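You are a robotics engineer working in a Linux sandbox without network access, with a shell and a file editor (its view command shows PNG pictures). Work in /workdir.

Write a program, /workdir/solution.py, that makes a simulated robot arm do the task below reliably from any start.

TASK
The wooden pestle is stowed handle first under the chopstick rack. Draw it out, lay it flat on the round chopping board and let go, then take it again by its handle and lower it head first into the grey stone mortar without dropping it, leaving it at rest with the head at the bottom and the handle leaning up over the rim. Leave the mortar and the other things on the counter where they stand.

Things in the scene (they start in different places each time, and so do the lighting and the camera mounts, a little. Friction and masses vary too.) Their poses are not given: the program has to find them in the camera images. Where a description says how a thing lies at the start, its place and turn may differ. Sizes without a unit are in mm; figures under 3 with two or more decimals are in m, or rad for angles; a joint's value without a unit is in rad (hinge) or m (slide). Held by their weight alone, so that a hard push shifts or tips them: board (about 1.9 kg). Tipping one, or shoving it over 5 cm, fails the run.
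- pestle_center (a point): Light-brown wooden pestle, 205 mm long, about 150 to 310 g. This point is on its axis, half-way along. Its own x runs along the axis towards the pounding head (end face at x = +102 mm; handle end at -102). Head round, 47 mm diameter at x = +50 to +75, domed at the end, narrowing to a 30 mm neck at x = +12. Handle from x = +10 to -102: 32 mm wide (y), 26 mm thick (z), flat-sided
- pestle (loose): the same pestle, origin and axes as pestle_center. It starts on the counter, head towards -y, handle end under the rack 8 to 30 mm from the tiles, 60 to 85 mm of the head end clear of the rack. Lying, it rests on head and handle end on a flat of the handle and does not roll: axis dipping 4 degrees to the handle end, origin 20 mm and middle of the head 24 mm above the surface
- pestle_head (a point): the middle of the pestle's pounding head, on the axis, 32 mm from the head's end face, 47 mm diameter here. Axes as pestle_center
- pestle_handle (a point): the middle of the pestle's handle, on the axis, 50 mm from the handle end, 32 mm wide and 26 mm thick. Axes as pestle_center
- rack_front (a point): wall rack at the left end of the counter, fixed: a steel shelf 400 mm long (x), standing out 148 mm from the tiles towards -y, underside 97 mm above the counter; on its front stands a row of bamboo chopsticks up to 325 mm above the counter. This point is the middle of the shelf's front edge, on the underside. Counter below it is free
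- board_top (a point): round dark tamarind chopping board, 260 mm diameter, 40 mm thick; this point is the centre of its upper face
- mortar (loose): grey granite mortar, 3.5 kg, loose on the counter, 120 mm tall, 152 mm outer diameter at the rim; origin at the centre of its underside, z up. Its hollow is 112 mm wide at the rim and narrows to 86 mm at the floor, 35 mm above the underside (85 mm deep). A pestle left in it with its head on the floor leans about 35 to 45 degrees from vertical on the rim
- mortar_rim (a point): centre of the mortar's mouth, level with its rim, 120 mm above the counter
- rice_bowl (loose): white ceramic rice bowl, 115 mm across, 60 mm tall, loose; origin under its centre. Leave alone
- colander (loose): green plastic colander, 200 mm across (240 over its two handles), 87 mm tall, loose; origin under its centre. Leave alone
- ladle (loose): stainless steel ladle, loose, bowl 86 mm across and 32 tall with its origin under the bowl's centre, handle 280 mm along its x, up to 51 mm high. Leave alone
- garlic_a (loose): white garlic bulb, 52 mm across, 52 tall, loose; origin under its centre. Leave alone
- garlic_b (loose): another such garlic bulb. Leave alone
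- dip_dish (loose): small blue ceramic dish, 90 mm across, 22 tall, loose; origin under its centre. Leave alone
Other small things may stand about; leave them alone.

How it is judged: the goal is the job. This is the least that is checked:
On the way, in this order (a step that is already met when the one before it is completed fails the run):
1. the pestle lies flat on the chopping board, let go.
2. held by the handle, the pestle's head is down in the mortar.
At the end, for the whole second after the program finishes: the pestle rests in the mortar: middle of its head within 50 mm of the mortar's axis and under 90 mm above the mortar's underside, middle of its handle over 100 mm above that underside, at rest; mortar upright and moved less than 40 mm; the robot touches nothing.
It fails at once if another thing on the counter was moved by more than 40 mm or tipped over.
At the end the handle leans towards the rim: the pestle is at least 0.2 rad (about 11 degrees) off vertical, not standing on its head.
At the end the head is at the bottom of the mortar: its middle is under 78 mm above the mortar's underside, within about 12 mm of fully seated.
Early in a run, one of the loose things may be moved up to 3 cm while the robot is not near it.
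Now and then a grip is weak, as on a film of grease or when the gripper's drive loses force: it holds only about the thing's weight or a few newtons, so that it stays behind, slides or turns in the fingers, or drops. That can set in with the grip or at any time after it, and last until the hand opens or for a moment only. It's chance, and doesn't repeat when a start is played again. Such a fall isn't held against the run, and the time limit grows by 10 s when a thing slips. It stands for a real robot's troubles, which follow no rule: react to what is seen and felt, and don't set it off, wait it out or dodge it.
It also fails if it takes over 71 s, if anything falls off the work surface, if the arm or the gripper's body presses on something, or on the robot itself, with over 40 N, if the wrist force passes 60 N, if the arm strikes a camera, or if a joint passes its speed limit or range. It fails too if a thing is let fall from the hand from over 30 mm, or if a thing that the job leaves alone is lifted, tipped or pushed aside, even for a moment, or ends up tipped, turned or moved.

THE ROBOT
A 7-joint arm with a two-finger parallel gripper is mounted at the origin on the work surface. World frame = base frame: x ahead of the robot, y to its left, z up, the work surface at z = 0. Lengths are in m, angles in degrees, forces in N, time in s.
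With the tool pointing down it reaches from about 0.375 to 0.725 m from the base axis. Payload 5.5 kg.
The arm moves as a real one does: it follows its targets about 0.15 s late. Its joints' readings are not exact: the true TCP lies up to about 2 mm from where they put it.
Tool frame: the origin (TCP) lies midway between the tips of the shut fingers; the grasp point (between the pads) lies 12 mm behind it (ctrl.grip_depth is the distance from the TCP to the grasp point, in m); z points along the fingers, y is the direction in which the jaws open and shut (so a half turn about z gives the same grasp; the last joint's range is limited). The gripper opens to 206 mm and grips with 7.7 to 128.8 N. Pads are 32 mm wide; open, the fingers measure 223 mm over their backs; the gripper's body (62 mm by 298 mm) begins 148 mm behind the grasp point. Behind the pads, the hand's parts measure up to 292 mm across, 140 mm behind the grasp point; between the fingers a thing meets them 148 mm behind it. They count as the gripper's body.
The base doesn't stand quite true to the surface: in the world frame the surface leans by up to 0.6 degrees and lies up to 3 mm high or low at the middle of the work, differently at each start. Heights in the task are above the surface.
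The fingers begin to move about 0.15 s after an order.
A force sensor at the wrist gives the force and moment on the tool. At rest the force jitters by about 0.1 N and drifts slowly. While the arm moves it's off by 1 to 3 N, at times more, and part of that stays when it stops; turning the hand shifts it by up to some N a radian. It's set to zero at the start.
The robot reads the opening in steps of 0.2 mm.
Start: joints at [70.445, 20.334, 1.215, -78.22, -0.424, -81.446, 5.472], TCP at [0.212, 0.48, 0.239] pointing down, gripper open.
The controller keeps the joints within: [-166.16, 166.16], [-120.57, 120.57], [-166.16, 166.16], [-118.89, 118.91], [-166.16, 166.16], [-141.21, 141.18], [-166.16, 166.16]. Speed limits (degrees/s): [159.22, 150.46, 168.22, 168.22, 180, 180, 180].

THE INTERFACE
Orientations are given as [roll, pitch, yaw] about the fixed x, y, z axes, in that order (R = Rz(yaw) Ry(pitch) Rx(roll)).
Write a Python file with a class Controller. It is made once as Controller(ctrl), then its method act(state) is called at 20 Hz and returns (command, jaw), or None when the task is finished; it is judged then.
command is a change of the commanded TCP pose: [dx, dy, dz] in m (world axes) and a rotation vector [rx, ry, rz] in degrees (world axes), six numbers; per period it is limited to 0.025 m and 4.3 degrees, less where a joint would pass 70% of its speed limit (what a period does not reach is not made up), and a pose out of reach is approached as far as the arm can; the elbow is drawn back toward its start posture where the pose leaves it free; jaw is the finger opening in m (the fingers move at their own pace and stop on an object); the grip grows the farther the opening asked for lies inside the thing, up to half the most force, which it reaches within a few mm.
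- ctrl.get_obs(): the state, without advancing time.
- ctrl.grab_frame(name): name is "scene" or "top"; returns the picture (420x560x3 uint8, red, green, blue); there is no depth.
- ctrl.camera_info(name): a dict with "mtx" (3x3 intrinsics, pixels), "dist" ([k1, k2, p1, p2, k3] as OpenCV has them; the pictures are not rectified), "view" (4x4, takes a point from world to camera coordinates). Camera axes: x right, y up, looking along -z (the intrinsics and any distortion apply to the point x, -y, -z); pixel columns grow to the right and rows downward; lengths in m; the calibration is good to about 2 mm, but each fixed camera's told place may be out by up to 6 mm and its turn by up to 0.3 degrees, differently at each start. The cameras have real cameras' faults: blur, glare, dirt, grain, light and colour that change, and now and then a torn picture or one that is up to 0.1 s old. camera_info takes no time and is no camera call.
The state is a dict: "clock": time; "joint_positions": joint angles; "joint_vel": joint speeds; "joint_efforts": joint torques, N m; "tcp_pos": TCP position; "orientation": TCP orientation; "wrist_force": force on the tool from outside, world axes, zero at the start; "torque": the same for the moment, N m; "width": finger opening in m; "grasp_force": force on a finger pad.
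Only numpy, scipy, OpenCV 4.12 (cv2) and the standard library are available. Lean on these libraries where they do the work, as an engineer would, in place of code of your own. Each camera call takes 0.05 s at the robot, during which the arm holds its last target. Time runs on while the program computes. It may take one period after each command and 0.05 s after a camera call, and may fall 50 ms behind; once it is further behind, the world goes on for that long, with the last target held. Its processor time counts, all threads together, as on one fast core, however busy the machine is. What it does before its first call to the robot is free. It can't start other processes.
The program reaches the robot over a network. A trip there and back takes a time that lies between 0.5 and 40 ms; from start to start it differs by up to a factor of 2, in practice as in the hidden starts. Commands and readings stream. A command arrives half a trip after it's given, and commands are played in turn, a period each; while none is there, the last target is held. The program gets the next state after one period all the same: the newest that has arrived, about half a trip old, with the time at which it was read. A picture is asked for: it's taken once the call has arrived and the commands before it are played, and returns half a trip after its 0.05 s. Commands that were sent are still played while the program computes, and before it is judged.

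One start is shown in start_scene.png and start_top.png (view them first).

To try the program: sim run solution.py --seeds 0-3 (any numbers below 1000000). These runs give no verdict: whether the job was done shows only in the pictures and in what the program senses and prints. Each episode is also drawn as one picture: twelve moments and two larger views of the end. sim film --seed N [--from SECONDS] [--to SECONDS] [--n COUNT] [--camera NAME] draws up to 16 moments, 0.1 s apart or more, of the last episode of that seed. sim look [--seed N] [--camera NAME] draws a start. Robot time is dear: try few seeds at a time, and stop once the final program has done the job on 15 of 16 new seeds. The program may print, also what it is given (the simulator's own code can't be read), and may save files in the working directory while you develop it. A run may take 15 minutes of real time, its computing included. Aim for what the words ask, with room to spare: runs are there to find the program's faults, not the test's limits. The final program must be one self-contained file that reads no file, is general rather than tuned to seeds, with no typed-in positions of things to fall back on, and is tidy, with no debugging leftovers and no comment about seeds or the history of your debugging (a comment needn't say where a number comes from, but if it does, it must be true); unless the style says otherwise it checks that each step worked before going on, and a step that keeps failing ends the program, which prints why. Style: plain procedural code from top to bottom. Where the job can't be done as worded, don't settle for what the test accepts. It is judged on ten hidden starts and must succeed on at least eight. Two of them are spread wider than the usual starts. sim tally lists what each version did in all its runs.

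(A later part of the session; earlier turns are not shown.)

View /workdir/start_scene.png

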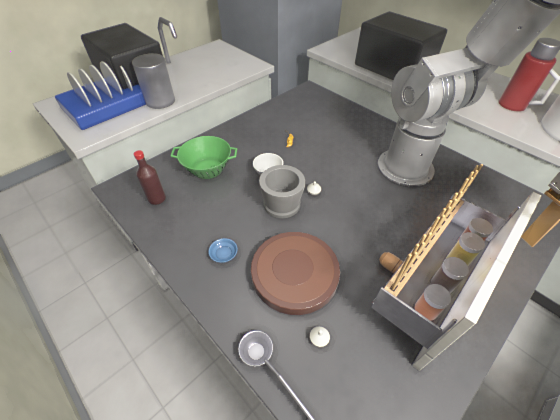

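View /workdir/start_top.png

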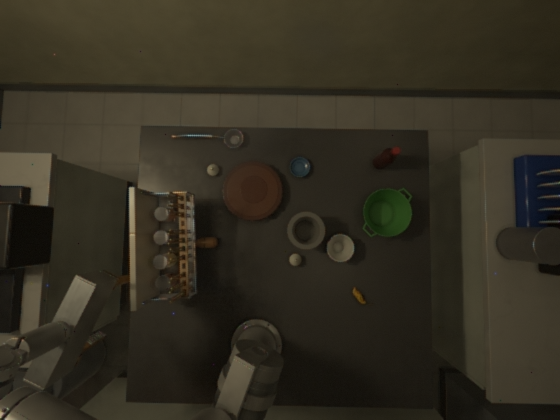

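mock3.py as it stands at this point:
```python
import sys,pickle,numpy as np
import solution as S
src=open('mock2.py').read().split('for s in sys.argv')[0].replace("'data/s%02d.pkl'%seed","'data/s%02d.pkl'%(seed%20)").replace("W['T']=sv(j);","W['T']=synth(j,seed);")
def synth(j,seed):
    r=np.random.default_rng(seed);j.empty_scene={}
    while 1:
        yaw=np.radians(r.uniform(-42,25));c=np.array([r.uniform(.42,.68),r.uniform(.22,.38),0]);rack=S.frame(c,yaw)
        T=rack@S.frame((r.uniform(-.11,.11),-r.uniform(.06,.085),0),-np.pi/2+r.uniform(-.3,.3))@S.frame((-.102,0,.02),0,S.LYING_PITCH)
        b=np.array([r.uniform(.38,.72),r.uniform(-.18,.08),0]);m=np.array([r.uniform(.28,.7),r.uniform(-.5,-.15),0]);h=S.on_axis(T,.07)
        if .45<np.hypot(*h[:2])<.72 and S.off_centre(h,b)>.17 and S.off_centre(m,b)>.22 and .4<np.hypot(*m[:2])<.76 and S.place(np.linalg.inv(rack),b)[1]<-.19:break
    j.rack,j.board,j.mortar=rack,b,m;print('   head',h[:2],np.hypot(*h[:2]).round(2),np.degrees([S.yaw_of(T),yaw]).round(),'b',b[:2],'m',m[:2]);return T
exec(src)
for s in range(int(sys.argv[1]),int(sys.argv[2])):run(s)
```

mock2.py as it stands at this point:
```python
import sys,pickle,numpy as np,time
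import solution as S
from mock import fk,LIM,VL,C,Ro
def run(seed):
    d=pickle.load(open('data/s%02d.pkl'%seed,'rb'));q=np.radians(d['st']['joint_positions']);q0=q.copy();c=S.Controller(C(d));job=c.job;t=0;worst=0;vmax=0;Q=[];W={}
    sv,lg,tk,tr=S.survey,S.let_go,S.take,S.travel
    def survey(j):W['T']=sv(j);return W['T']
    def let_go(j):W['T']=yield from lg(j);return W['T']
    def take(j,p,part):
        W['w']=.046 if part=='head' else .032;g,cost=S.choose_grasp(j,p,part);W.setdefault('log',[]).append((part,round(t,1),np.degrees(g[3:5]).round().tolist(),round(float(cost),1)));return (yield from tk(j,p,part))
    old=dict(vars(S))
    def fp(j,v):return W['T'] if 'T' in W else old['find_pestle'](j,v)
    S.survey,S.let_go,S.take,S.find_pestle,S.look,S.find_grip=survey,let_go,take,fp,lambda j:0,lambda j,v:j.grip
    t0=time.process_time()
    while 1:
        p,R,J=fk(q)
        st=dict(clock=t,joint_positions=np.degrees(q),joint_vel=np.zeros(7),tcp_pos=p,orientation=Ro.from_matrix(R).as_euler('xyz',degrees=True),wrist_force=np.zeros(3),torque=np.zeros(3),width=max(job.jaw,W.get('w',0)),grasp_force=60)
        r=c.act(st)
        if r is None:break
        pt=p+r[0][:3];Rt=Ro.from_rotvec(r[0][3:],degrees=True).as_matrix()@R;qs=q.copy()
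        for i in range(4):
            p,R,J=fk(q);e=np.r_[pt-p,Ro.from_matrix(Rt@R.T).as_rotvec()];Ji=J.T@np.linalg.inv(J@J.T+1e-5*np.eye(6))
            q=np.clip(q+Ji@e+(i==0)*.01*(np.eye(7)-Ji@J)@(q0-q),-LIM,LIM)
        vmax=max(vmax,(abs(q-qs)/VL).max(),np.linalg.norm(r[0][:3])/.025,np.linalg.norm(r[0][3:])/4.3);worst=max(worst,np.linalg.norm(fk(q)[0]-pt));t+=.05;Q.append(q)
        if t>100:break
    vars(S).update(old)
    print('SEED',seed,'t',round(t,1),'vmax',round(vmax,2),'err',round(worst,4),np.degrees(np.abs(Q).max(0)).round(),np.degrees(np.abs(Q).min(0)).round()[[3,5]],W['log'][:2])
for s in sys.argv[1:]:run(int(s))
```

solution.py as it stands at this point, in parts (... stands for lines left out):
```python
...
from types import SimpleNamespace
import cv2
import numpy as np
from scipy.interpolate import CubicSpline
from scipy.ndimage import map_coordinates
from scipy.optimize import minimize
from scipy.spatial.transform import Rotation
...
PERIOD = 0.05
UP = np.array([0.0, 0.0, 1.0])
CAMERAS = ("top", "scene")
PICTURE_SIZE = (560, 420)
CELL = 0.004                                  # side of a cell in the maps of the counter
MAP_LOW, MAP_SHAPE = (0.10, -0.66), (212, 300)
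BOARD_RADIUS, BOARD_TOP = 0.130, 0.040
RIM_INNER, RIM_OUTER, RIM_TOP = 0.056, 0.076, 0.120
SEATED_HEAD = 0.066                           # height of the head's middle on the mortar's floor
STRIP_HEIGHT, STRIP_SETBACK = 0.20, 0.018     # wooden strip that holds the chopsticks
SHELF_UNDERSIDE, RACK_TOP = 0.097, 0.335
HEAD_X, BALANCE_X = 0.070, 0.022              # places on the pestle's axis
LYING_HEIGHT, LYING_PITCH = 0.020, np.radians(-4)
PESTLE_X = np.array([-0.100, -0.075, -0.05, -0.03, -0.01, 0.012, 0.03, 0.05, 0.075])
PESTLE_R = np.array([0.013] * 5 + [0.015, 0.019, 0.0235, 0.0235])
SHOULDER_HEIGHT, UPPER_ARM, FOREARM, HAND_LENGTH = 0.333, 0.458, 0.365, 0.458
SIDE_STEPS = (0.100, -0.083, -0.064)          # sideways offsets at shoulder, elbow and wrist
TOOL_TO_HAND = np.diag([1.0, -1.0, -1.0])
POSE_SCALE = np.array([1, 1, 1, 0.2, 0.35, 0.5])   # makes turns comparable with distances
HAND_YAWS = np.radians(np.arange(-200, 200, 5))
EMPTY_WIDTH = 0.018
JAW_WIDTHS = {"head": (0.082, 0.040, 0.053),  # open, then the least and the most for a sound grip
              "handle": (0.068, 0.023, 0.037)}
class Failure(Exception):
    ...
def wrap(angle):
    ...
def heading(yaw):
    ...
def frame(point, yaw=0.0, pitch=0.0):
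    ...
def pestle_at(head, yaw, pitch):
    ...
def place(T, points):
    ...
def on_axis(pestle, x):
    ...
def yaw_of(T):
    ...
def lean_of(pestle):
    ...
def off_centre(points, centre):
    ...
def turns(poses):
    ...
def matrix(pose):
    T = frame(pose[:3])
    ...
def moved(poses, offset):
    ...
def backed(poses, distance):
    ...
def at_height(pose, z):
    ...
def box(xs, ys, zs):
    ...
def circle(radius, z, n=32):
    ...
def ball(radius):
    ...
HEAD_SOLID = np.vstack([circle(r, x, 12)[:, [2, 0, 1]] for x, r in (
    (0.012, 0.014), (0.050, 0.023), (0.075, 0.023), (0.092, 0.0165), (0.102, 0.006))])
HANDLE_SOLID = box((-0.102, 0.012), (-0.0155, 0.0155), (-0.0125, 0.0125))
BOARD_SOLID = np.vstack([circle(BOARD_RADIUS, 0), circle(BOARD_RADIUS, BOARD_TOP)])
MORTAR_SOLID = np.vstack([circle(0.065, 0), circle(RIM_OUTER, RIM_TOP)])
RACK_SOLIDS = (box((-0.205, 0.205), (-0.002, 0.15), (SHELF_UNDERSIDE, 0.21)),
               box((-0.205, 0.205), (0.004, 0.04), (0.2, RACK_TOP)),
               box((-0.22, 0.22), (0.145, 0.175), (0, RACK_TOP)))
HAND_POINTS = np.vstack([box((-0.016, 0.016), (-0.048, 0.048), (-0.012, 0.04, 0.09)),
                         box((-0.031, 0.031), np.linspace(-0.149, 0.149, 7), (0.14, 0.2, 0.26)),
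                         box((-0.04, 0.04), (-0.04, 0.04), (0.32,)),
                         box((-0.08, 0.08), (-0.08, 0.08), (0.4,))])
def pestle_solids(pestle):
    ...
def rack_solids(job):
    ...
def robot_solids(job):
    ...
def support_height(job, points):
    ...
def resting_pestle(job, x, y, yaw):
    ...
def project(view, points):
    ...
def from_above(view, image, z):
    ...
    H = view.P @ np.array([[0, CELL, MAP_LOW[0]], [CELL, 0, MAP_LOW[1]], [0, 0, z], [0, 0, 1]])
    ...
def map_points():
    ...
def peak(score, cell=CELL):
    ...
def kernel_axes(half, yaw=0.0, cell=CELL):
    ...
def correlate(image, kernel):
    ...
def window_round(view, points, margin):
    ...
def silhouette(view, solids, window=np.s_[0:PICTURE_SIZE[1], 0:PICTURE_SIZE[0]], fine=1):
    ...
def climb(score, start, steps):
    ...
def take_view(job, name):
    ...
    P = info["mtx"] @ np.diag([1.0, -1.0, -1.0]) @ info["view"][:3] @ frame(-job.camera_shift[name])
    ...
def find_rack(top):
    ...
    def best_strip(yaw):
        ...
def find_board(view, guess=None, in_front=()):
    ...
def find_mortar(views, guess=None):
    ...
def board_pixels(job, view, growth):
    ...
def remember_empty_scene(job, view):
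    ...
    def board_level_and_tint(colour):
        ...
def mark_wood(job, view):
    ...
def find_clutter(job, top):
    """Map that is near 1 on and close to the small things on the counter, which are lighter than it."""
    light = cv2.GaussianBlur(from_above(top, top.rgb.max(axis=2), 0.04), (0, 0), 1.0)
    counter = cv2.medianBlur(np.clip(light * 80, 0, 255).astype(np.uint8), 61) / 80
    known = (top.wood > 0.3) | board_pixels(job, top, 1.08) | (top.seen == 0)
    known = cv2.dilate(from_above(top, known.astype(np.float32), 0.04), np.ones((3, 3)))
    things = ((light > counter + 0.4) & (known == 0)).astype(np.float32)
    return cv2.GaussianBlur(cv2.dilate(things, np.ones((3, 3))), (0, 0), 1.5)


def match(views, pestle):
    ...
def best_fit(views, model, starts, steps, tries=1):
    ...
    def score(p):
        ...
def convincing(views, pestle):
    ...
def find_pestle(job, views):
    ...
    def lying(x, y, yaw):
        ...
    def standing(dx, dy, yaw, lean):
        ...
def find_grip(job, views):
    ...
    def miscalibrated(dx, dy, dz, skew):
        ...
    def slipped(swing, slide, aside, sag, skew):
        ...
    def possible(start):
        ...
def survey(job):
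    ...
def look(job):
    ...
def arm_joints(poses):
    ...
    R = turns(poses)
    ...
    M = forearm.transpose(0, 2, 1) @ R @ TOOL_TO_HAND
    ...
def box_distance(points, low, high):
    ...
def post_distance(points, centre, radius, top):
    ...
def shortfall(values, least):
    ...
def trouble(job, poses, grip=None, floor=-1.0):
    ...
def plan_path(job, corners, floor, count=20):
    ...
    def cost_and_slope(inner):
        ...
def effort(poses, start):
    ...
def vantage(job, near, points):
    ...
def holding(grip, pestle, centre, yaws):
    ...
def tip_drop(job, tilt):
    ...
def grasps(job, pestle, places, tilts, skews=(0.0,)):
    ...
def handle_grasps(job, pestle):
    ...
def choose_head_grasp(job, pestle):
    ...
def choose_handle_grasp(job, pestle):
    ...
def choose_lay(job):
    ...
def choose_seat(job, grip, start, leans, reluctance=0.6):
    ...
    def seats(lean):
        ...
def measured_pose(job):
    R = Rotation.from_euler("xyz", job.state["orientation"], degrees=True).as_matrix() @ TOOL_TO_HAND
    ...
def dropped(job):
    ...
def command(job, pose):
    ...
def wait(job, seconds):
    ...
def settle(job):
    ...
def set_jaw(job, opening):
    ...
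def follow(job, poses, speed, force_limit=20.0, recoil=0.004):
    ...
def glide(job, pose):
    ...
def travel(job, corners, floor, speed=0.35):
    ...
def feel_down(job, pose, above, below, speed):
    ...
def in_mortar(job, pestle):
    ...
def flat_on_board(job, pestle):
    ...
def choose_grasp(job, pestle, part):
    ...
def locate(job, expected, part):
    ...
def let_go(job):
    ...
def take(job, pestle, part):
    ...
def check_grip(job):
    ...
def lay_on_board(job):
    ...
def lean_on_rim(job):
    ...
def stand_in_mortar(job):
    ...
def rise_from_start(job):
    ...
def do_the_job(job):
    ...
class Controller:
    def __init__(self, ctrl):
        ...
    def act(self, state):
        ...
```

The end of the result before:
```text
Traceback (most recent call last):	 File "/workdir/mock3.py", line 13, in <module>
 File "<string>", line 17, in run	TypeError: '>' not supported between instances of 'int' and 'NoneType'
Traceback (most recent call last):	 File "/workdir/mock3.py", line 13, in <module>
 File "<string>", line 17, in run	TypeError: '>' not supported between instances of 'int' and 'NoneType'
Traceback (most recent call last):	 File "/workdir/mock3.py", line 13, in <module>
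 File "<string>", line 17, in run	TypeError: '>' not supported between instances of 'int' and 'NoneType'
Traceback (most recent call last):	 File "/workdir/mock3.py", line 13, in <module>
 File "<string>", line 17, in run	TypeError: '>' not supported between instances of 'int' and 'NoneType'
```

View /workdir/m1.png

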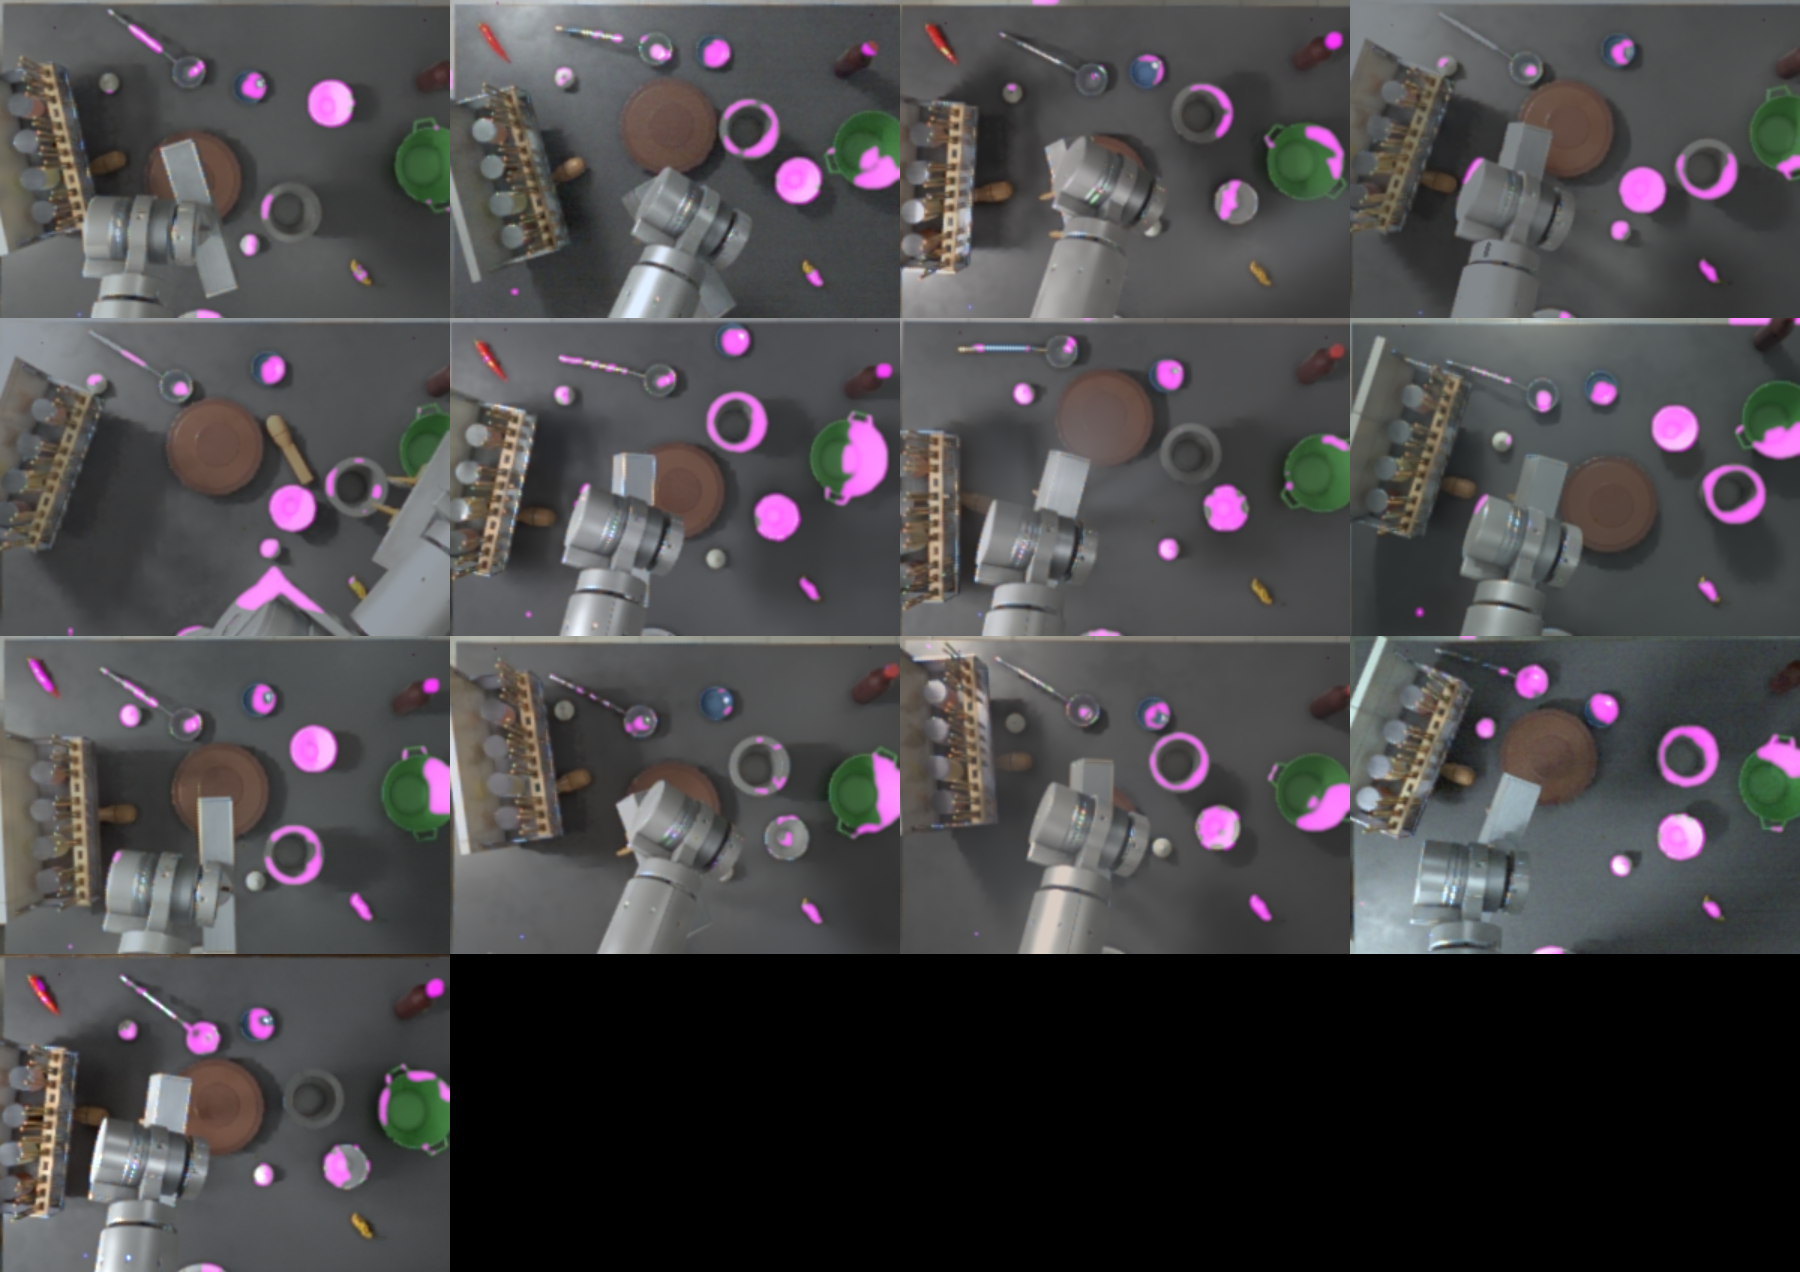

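```bash
cd /workdir; sed -i 's/astype(np.uint8), 61) \/ 80/astype(np.uint8), 45) \/ 80/; s/light > counter + 0.4/light > 1.27 * counter/; s/ball(0.085)/ball(0.095)/g; s/\[0.12\] \* 5/[0.14] + [0.12] * 4/' solution.py; sed -i 's/max(job.jaw,/max(job.jaw or .2,/' mock2.py
for i in 0 1 2 3; do python3 mock3.py $((100+i*15)) $((115+i*15)) > mk$i.log 2>&1 & done; wait; cat mk?.log | grep -v Done | tr '\n' ' ' | sed 's/   head/\nhead/g; s/  */ /g' | cut -c1-330
```

```text

head [0.488 0.191] 0.52 [-73. 14.] b [0.649 0.057] m [ 0.569 -0.434] Trying again: the grip on the head was not sound. Trying again: the grip on the head was not sound. Trying again: the grip on the head was not sound. Trying again: the grip on the head was not sound. Trying again: the grip on the head was not sound. Trying agai
head [0.505 0.225] 0.55 [-76. 12.] b [ 0.513 -0.088] m [ 0.554 -0.379] Trying again: the grip on the head was not sound. Trying again: the grip on the head was not sound. Trying again: the grip on the head was not sound. Trying again: the grip on the head was not sound. Trying again: the grip on the head was not sound. Trying ag
head [0.603 0.26 ] 0.66 [-90. 2.] b [ 0.66 -0.093] m [ 0.617 -0.368] Trying again: the grip on the head was not sound. Trying again: the grip on the head was not sound. Trying again: the grip on the head was not sound. Trying again: the grip on the head was not sound. Trying again: the grip on the head was not sound. Trying agai
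head [0.541 0.171] 0.57 [-125. -21.] b [ 0.478 -0.008] m [ 0.575 -0.346] Trying again: the grip on the head was not sound. Trying again: the grip on the head was not sound. Trying again: the grip on the head was not sound. Trying again: the grip on the head was not sound. Trying again: the grip on the head was not sound. Trying 
head [0.597 0.271] 0.66 [-128. -38.] b [ 0.504 -0.111] m [ 0.615 -0.304] Trying again: the grip on the head was not sound. Trying again: the grip on the head was not sound. Trying again: the grip on the head was not sound. Trying again: the grip on the head was not sound. Trying again: the grip on the head was not sound. Trying 
head [0.685 0.197] 0.71 [-99. 1.] b [ 0.68 -0.039] m [ 0.537 -0.4 ] Trying again: the grip on the head was not sound. Trying again: the grip on the head was not sound. Trying again: the grip on the head was not sound. Trying again: the grip on the head was not sound. Trying again: the grip on the head was not sound. Trying again
head [0.451 0.191] 0.49 [-79. 24.] b [ 0.491 -0.13 ] m [ 0.415 -0.481] Trying again: the grip on the head was not sound. Trying again: the grip on the head was not sound. Trying again: the grip on the head was not sound. Trying again: the grip on the head was not sound. Trying again: the grip on the head was not sound. Trying ag
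head [0.605 0.261] 0.66 [-103. 1.] b [0.521 0.077] m [ 0.35 -0.214] Trying again: the grip on the head was not sound. Trying again: the grip on the head was not sound. Trying again: the grip on the head was not sound. Trying again: the grip on the head was not sound. Trying again: the grip on the head was not sound. Trying again
head [0.446 0.229] 0.5 [-82. 13.] b [0.697 0.063] m [ 0.431 -0.461] Trying again: the grip on the head was not sound. Trying again: the grip on the head was not sound. Trying again: the grip on the head was not sound. Trying again: the grip on the head was not sound. Trying again: the grip on the head was not sound. Trying again
head [0.51 0.255] 0.57 [-56. 24.] b [ 0.706 -0.145] m [ 0.468 -0.275] Trying again: the grip on the head was not sound. Trying again: the grip on the head was not sound. Trying again: the grip on the head was not sound. Trying again: the grip on the head was not sound. Trying again: the grip on the head was not sound. Trying aga
head [0.559 0.299] 0.63 [-57. 20.] b [0.403 0.003] m [ 0.321 -0.344] Trying again: the grip on the head was not sound. Trying again: the grip on the head was not sound. Trying again: the grip on the head was not sound. Trying again: the grip on the head was not sound. Trying again: the grip on the head was not sound. Trying agai
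head [0.568 0.205] 0.6 [-94. -19.] b [ 0.484 -0.022] m [ 0.591 -0.473] Trying again: the grip on the head was not sound. Trying again: the grip on the head was not sound. Trying again: the grip on the head was not sound. Trying again: the grip on the head was not sound. Trying again: the grip on the head was not sound. Trying ag
head [0.535 0.383] 0.66 [-124. -34.] b [ 0.661 -0.112] m [ 0.411 -0.247] Trying again: the grip on the head was not sound. Trying again: the grip on the head was not sound. Trying again: the grip on the head was not sound. Trying again: the grip on the head was not sound. Trying again: the grip on the head was not sound. Trying 
head [0.493 0.244] 0.55 [-92. -9.] b [0.66 0.028] m [ 0.368 -0.182] Trying again: the grip on the head was not sound. Trying again: the grip on the head was not sound. Trying again: the grip on the head was not sound. Trying again: the grip on the head was not sound. Trying again: the grip on the head was not sound. Trying again
head [0.444 0.252] 0.51 [-102. -12.] b [0.697 0.019] m [ 0.341 -0.331] Trying again: the grip on the head was not sound. Trying again: the grip on the head was not sound. Trying again: the grip on the head was not sound. Trying again: the grip on the head was not sound. Trying again: the grip on the head was not sound. Trying ag
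head [0.657 0.285] 0.72 [-98. 5.] b [ 0.593 -0.073] m [ 0.371 -0.349] Trying again: the grip on the head was not sound. Trying again: the grip on the head was not sound. Trying again: the grip on the head was not sound. Trying again: the grip on the head was not sound. Trying again: the grip on the head was not sound. Trying aga
head [0.551 0.31 ] 0.63 [-118. -21.] b [ 0.702 -0.014] m [ 0.536 -0.455] Trying again: the grip on the head was not sound. Trying again: the grip on the head was not sound. Trying again: the grip on the head was not sound. Trying again: the grip on the head was not sound. Trying again: the grip on the head was not sound. Trying 
head [0.447 0.27 ] 0.52 [-80. 17.] b [ 0.617 -0.078] m [ 0.356 -0.305] Trying again: the grip on the head was not sound. Trying again: the grip on the head was not sound. Trying again: the grip on the head was not sound. Trying again: the grip on the head was not sound. Trying again: the grip on the head was not sound. Trying ag
head [0.59 0.308] 0.67 [-123. -37.] b [ 0.551 -0.023] m [ 0.627 -0.271] Trying again: the grip on the head was not sound. Trying again: the grip on the head was not sound. Trying again: the grip on the head was not sound. Trying again: the grip on the head was not sound. Trying again: the grip on the head was not sound. Trying a
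head [0.525 0.225] 0.57 [-121. -19.] b [ 0.642 -0.159] m [ 0.499 -0.457] Trying again: the grip on the head was not sound. Trying again: the grip on the head was not sound. Trying again: the grip on the head was not sound. Trying again: the grip on the head was not sound. Trying again: the grip on the head was not sound. Trying 
head [0.477 0.228] 0.53 [-73. 15.] b [ 0.565 -0.083] m [ 0.691 -0.274] Trying again: the grip on the head was not sound. Trying again: the grip on the head was not sound. Trying again: the grip on the head was not sound. Trying again: the grip on the head was not sound. Trying again: the grip on the head was not sound. Trying ag
head [0.51 0.309] 0.6 [-80. 0.] b [ 0.531 -0.079] m [ 0.37 -0.49] Trying again: the grip on the head was not sound. Trying again: the grip on the head was not sound. Trying again: the grip on the head was not sound. Trying again: the grip on the head was not sound. Trying again: the grip on the head was not sound. Trying again: 
head [0.493 0.334] 0.6 [-130. -40.] b [ 0.465 -0.03 ] m [ 0.323 -0.471] Trying again: the grip on the head was not sound. Trying again: the grip on the head was not sound. Trying again: the grip on the head was not sound. Trying again: the grip on the head was not sound. Trying again: the grip on the head was not sound. Trying a
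head [0.473 0.257] 0.54 [-133. -26.] b [0.54 0.009] m [ 0.666 -0.281] Trying again: the grip on the head was not sound. Trying again: the grip on the head was not sound. Trying again: the grip on the head was not sound. Trying again: the grip on the head was not sound. Trying again: the grip on the head was not sound. Trying aga
head [0.396 0.353] 0.53 [-110. -20.] b [0.606 0.003] m [ 0.302 -0.479] Trying again: the grip on the head was not sound. Trying again: the grip on the head was not sound. Trying again: the grip on the head was not sound. Trying again: the grip on the head was not sound. Trying again: the grip on the head was not sound. Trying ag
head [0.483 0.233] 0.54 [-65. 15.] b [0.647 0.046] m [ 0.415 -0.458] Trying again: the grip on the head was not sound. Trying again: the grip on the head was not sound. Trying again: the grip on the head was not sound. Trying again: the grip on the head was not sound. Trying again: the grip on the head was not sound. Trying agai
head [0.452 0.205] 0.5 [-87. 10.] b [0.419 0.008] m [ 0.479 -0.252] Trying again: the grip on the head was not sound. Trying again: the grip on the head was not sound. Trying again: the grip on the head was not sound. Trying again: the grip on the head was not sound. Trying again: the grip on the head was not sound. Trying again
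head [0.482 0.354] 0.6 [-119. -36.] b [ 0.655 -0.121] m [ 0.504 -0.306] Trying again: the grip on the head was not sound. Trying again: the grip on the head was not sound. Trying again: the grip on the head was not sound. Trying again: the grip on the head was not sound. Trying again: the grip on the head was not sound. Trying a
head [0.521 0.259] 0.58 [-85. 2.] b [0.693 0.039] m [ 0.494 -0.356] Trying again: the grip on the head was not sound. Trying again: the grip on the head was not sound. Trying again: the grip on the head was not sound. Trying again: the grip on the head was not sound. Trying again: the grip on the head was not sound. Trying again
head [0.667 0.17 ] 0.69 [-110. -29.] b [ 0.648 -0.089] m [ 0.364 -0.257] Trying again: the grip on the head was not sound. Trying again: the grip on the head was not sound. Trying again: the grip on the head was not sound. Trying again: the grip on the head was not sound. Trying again: the grip on the head was not sound. Trying 
head [0.572 0.237] 0.62 [-141. -39.] b [ 0.428 -0.167] m [ 0.529 -0.38 ] Trying again: the grip on the head was not sound. Trying again: the grip on the head was not sound. Trying again: the grip on the head was not sound. Trying again: the grip on the head was not sound. Trying again: the grip on the head was not sound. Trying 
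head [0.538 0.278] 0.61 [-94. 11.] b [ 0.7 -0.155] m [ 0.465 -0.375] Trying again: the grip on the head was not sound. Trying again: the grip on the head was not sound. Trying again: the grip on the head was not sound. Trying again: the grip on the head was not sound. Trying again: the grip on the head was not sound. Trying agai
head [0.656 0.22 ] 0.69 [-84. 9.] b [ 0.552 -0.109] m [ 0.37 -0.44] Trying again: the grip on the head was not sound. Trying again: the grip on the head was not sound. Trying again: the grip on the head was not sound. Trying again: the grip on the head was not sound. Trying again: the grip on the head was not sound. Trying again
head [0.59 0.247] 0.64 [-76. 23.] b [0.66 0.047] m [ 0.521 -0.288] Trying again: the grip on the head was not sound. Trying again: the grip on the head was not sound. Trying again: the grip on the head was not sound. Trying again: the grip on the head was not sound. Trying again: the grip on the head was not sound. Trying again:
head [0.617 0.296] 0.68 [-57. 23.] b [ 0.635 -0.009] m [ 0.365 -0.38 ] Trying again: the grip on the head was not sound. Trying again: the grip on the head was not sound. Trying again: the grip on the head was not sound. Trying again: the grip on the head was not sound. Trying again: the grip on the head was not sound. Trying ag
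head [0.603 0.32 ] 0.68 [-106. -5.] b [ 0.689 -0.049] m [ 0.646 -0.294] Trying again: the grip on the head was not sound. Trying again: the grip on the head was not sound. Trying again: the grip on the head was not sound. Trying again: the grip on the head was not sound. Trying again: the grip on the head was not sound. Trying a
head [0.452 0.2 ] 0.49 [-93. -7.] b [ 0.624 -0.108] m [ 0.555 -0.438] Trying again: the grip on the head was not sound. Trying again: the grip on the head was not sound. Trying again: the grip on the head was not sound. Trying again: the grip on the head was not sound. Trying again: the grip on the head was not sound. Trying aga
head [0.529 0.258] 0.59 [-75. 15.] b [ 0.573 -0.09 ] m [ 0.308 -0.328] Trying again: the grip on the head was not sound. Trying again: the grip on the head was not sound. Trying again: the grip on the head was not sound. Trying again: the grip on the head was not sound. Trying again: the grip on the head was not sound. Trying ag
head [0.448 0.221] 0.5 [-118. -18.] b [0.482 0.032] m [ 0.597 -0.216] Trying again: the grip on the head was not sound. Trying again: the grip on the head was not sound. Trying again: the grip on the head was not sound. Trying again: the grip on the head was not sound. Trying again: the grip on the head was not sound. Trying aga
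head [0.412 0.269] 0.49 [-102. 4.] b [ 0.703 -0.14 ] m [ 0.39 -0.203] Trying again: the grip on the head was not sound. Trying again: the grip on the head was not sound. Trying again: the grip on the head was not sound. Trying again: the grip on the head was not sound. Trying again: the grip on the head was not sound. Trying aga
head [0.57 0.197] 0.6 [-138. -35.] b [ 0.411 -0.142] m [ 0.35 -0.498] Trying again: the grip on the head was not sound. Trying again: the grip on the head was not sound. Trying again: the grip on the head was not sound. Trying again: the grip on the head was not sound. Trying again: the grip on the head was not sound. Trying aga
head [0.577 0.228] 0.62 [-99. -16.] b [0.426 0.064] m [ 0.436 -0.263] Trying again: the grip on the head was not sound. Trying again: the grip on the head was not sound. Trying again: the grip on the head was not sound. Trying again: the grip on the head was not sound. Trying again: the grip on the head was not sound. Trying aga
head [0.488 0.226] 0.54 [-116. -41.] b [ 0.458 -0.114] m [ 0.427 -0.34 ] Trying again: the grip on the head was not sound. Trying again: the grip on the head was not sound. Trying again: the grip on the head was not sound. Trying again: the grip on the head was not sound. Trying again: the grip on the head was not sound. Trying 
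head [0.652 0.211] 0.69 [-93. -19.] b [ 0.6 -0.058] m [ 0.453 -0.403] Trying again: the grip on the head was not sound. Trying again: the grip on the head was not sound. Trying again: the grip on the head was not sound. Trying again: the grip on the head was not sound. Trying again: the grip on the head was not sound. Trying aga
head [0.48 0.183] 0.51 [-77. 7.] b [0.548 0.019] m [ 0.627 -0.416] Trying again: the grip on the head was not sound. Trying again: the grip on the head was not sound. Trying again: the grip on the head was not sound. Trying again: the grip on the head was not sound. Trying again: the grip on the head was not sound. Trying again:
head [0.548 0.228] 0.59 [-113. -23.] b [ 0.596 -0.13 ] m [ 0.563 -0.448] Trying again: the grip on the head was not sound. Trying again: the grip on the head was not sound. Trying again: the grip on the head was not sound. Trying again: the grip on the head was not sound. Trying again: the grip on the head was not sound. Trying 
head [0.501 0.232] 0.55 [-90. 12.] b [0.418 0.008] m [ 0.315 -0.474] Trying again: the grip on the head was not sound. Trying again: the grip on the head was not sound. Trying again: the grip on the head was not sound. Trying again: the grip on the head was not sound. Trying again: the grip on the head was not sound. Trying agai
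head [0.657 0.284] 0.72 [-73. 24.] b [0.414 0.001] m [ 0.448 -0.471] Trying again: the grip on the head was not sound. Trying again: the grip on the head was not sound. Trying again: the grip on the head was not sound. Trying again: the grip on the head was not sound. Trying again: the grip on the head was not sound. Trying agai
head [0.424 0.338] 0.54 [-110. -19.] b [ 0.715 -0.156] m [ 0.402 -0.406] Trying again: the grip on the head was not sound. Trying again: the grip on the head was not sound. Trying again: the grip on the head was not sound. Trying again: the grip on the head was not sound. Trying again: the grip on the head was not sound. Trying 
head [0.521 0.358] 0.63 [-85. 15.] b [0.654 0.049] m [ 0.53 -0.498] Trying again: the grip on the head was not sound. Trying again: the grip on the head was not sound. Trying again: the grip on the head was not sound. Trying again: the grip on the head was not sound. Trying again: the grip on the head was not sound. Trying again
head [0.601 0.339] 0.69 [-124. -42.] b [ 0.66 -0.152] m [ 0.41 -0.39] Trying again: the grip on the head was not sound. Trying again: the grip on the head was not sound. Trying again: the grip on the head was not sound. Trying again: the grip on the head was not sound. Trying again: the grip on the head was not sound. Trying aga
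head [0.549 0.288] 0.62 [-100. -9.] b [0.382 0.055] m [ 0.462 -0.334] Trying again: the grip on the head was not sound. Trying again: the grip on the head was not sound. Trying again: the grip on the head was not sound. Trying again: the grip on the head was not sound. Trying again: the grip on the head was not sound. Trying aga
head [0.551 0.153] 0.57 [-64. 16.] b [ 0.421 -0.151] m [ 0.485 -0.368] Trying again: the grip on the head was not sound. Trying again: the grip on the head was not sound. Trying again: the grip on the head was not sound. Trying again: the grip on the head was not sound. Trying again: the grip on the head was not sound. Trying ag
head [0.477 0.262] 0.54 [-74. 18.] b [ 0.514 -0.024] m [ 0.555 -0.244] Trying again: the grip on the head was not sound. Trying again: the grip on the head was not sound. Trying again: the grip on the head was not sound. Trying again: the grip on the head was not sound. Trying again: the grip on the head was not sound. Trying ag
head [0.557 0.317] 0.64 [-90. 0.] b [ 0.403 -0.01 ] m [ 0.424 -0.327] Trying again: the grip on the head was not sound. Trying again: the grip on the head was not sound. Trying again: the grip on the head was not sound. Trying again: the grip on the head was not sound. Trying again: the grip on the head was not sound. Trying aga
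head [0.649 0.236] 0.69 [-103. -21.] b [0.452 0.045] m [ 0.427 -0.387] Trying again: the grip on the head was not sound. Trying again: the grip on the head was not sound. Trying again: the grip on the head was not sound. Trying again: the grip on the head was not sound. Trying again: the grip on the head was not sound. Trying ag
head [0.614 0.236] 0.66 [-58. 22.] b [ 0.51 -0.07] m [ 0.344 -0.222] Trying again: the grip on the head was not sound. Trying again: the grip on the head was not sound. Trying again: the grip on the head was not sound. Trying again: the grip on the head was not sound. Trying again: the grip on the head was not sound. Trying agai
head [0.561 0.28 ] 0.63 [-101. -24.] b [0.39 0.007] m [ 0.642 -0.268] Trying again: the grip on the head was not sound. Trying again: the grip on the head was not sound. Trying again: the grip on the head was not sound. Trying again: the grip on the head was not sound. Trying again: the grip on the head was not sound. Trying aga
head [0.466 0.348] 0.58 [-134. -34.] b [ 0.459 -0.064] m [ 0.562 -0.342] Trying again: the grip on the head was not sound. Trying again: the grip on the head was not sound. Trying again: the grip on the head was not sound. Trying again: the grip on the head was not sound. Trying again: the grip on the head was not sound. Trying 
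head [0.538 0.217] 0.58 [-82. 12.] b [0.72 0.056] m [ 0.348 -0.382] Trying again: the grip on the head was not sound. Trying again: the grip on the head was not sound. Trying again: the grip on the head was not sound. Trying again: the grip on the head was not sound. Trying again: the grip on the head was not sound. Trying again
```

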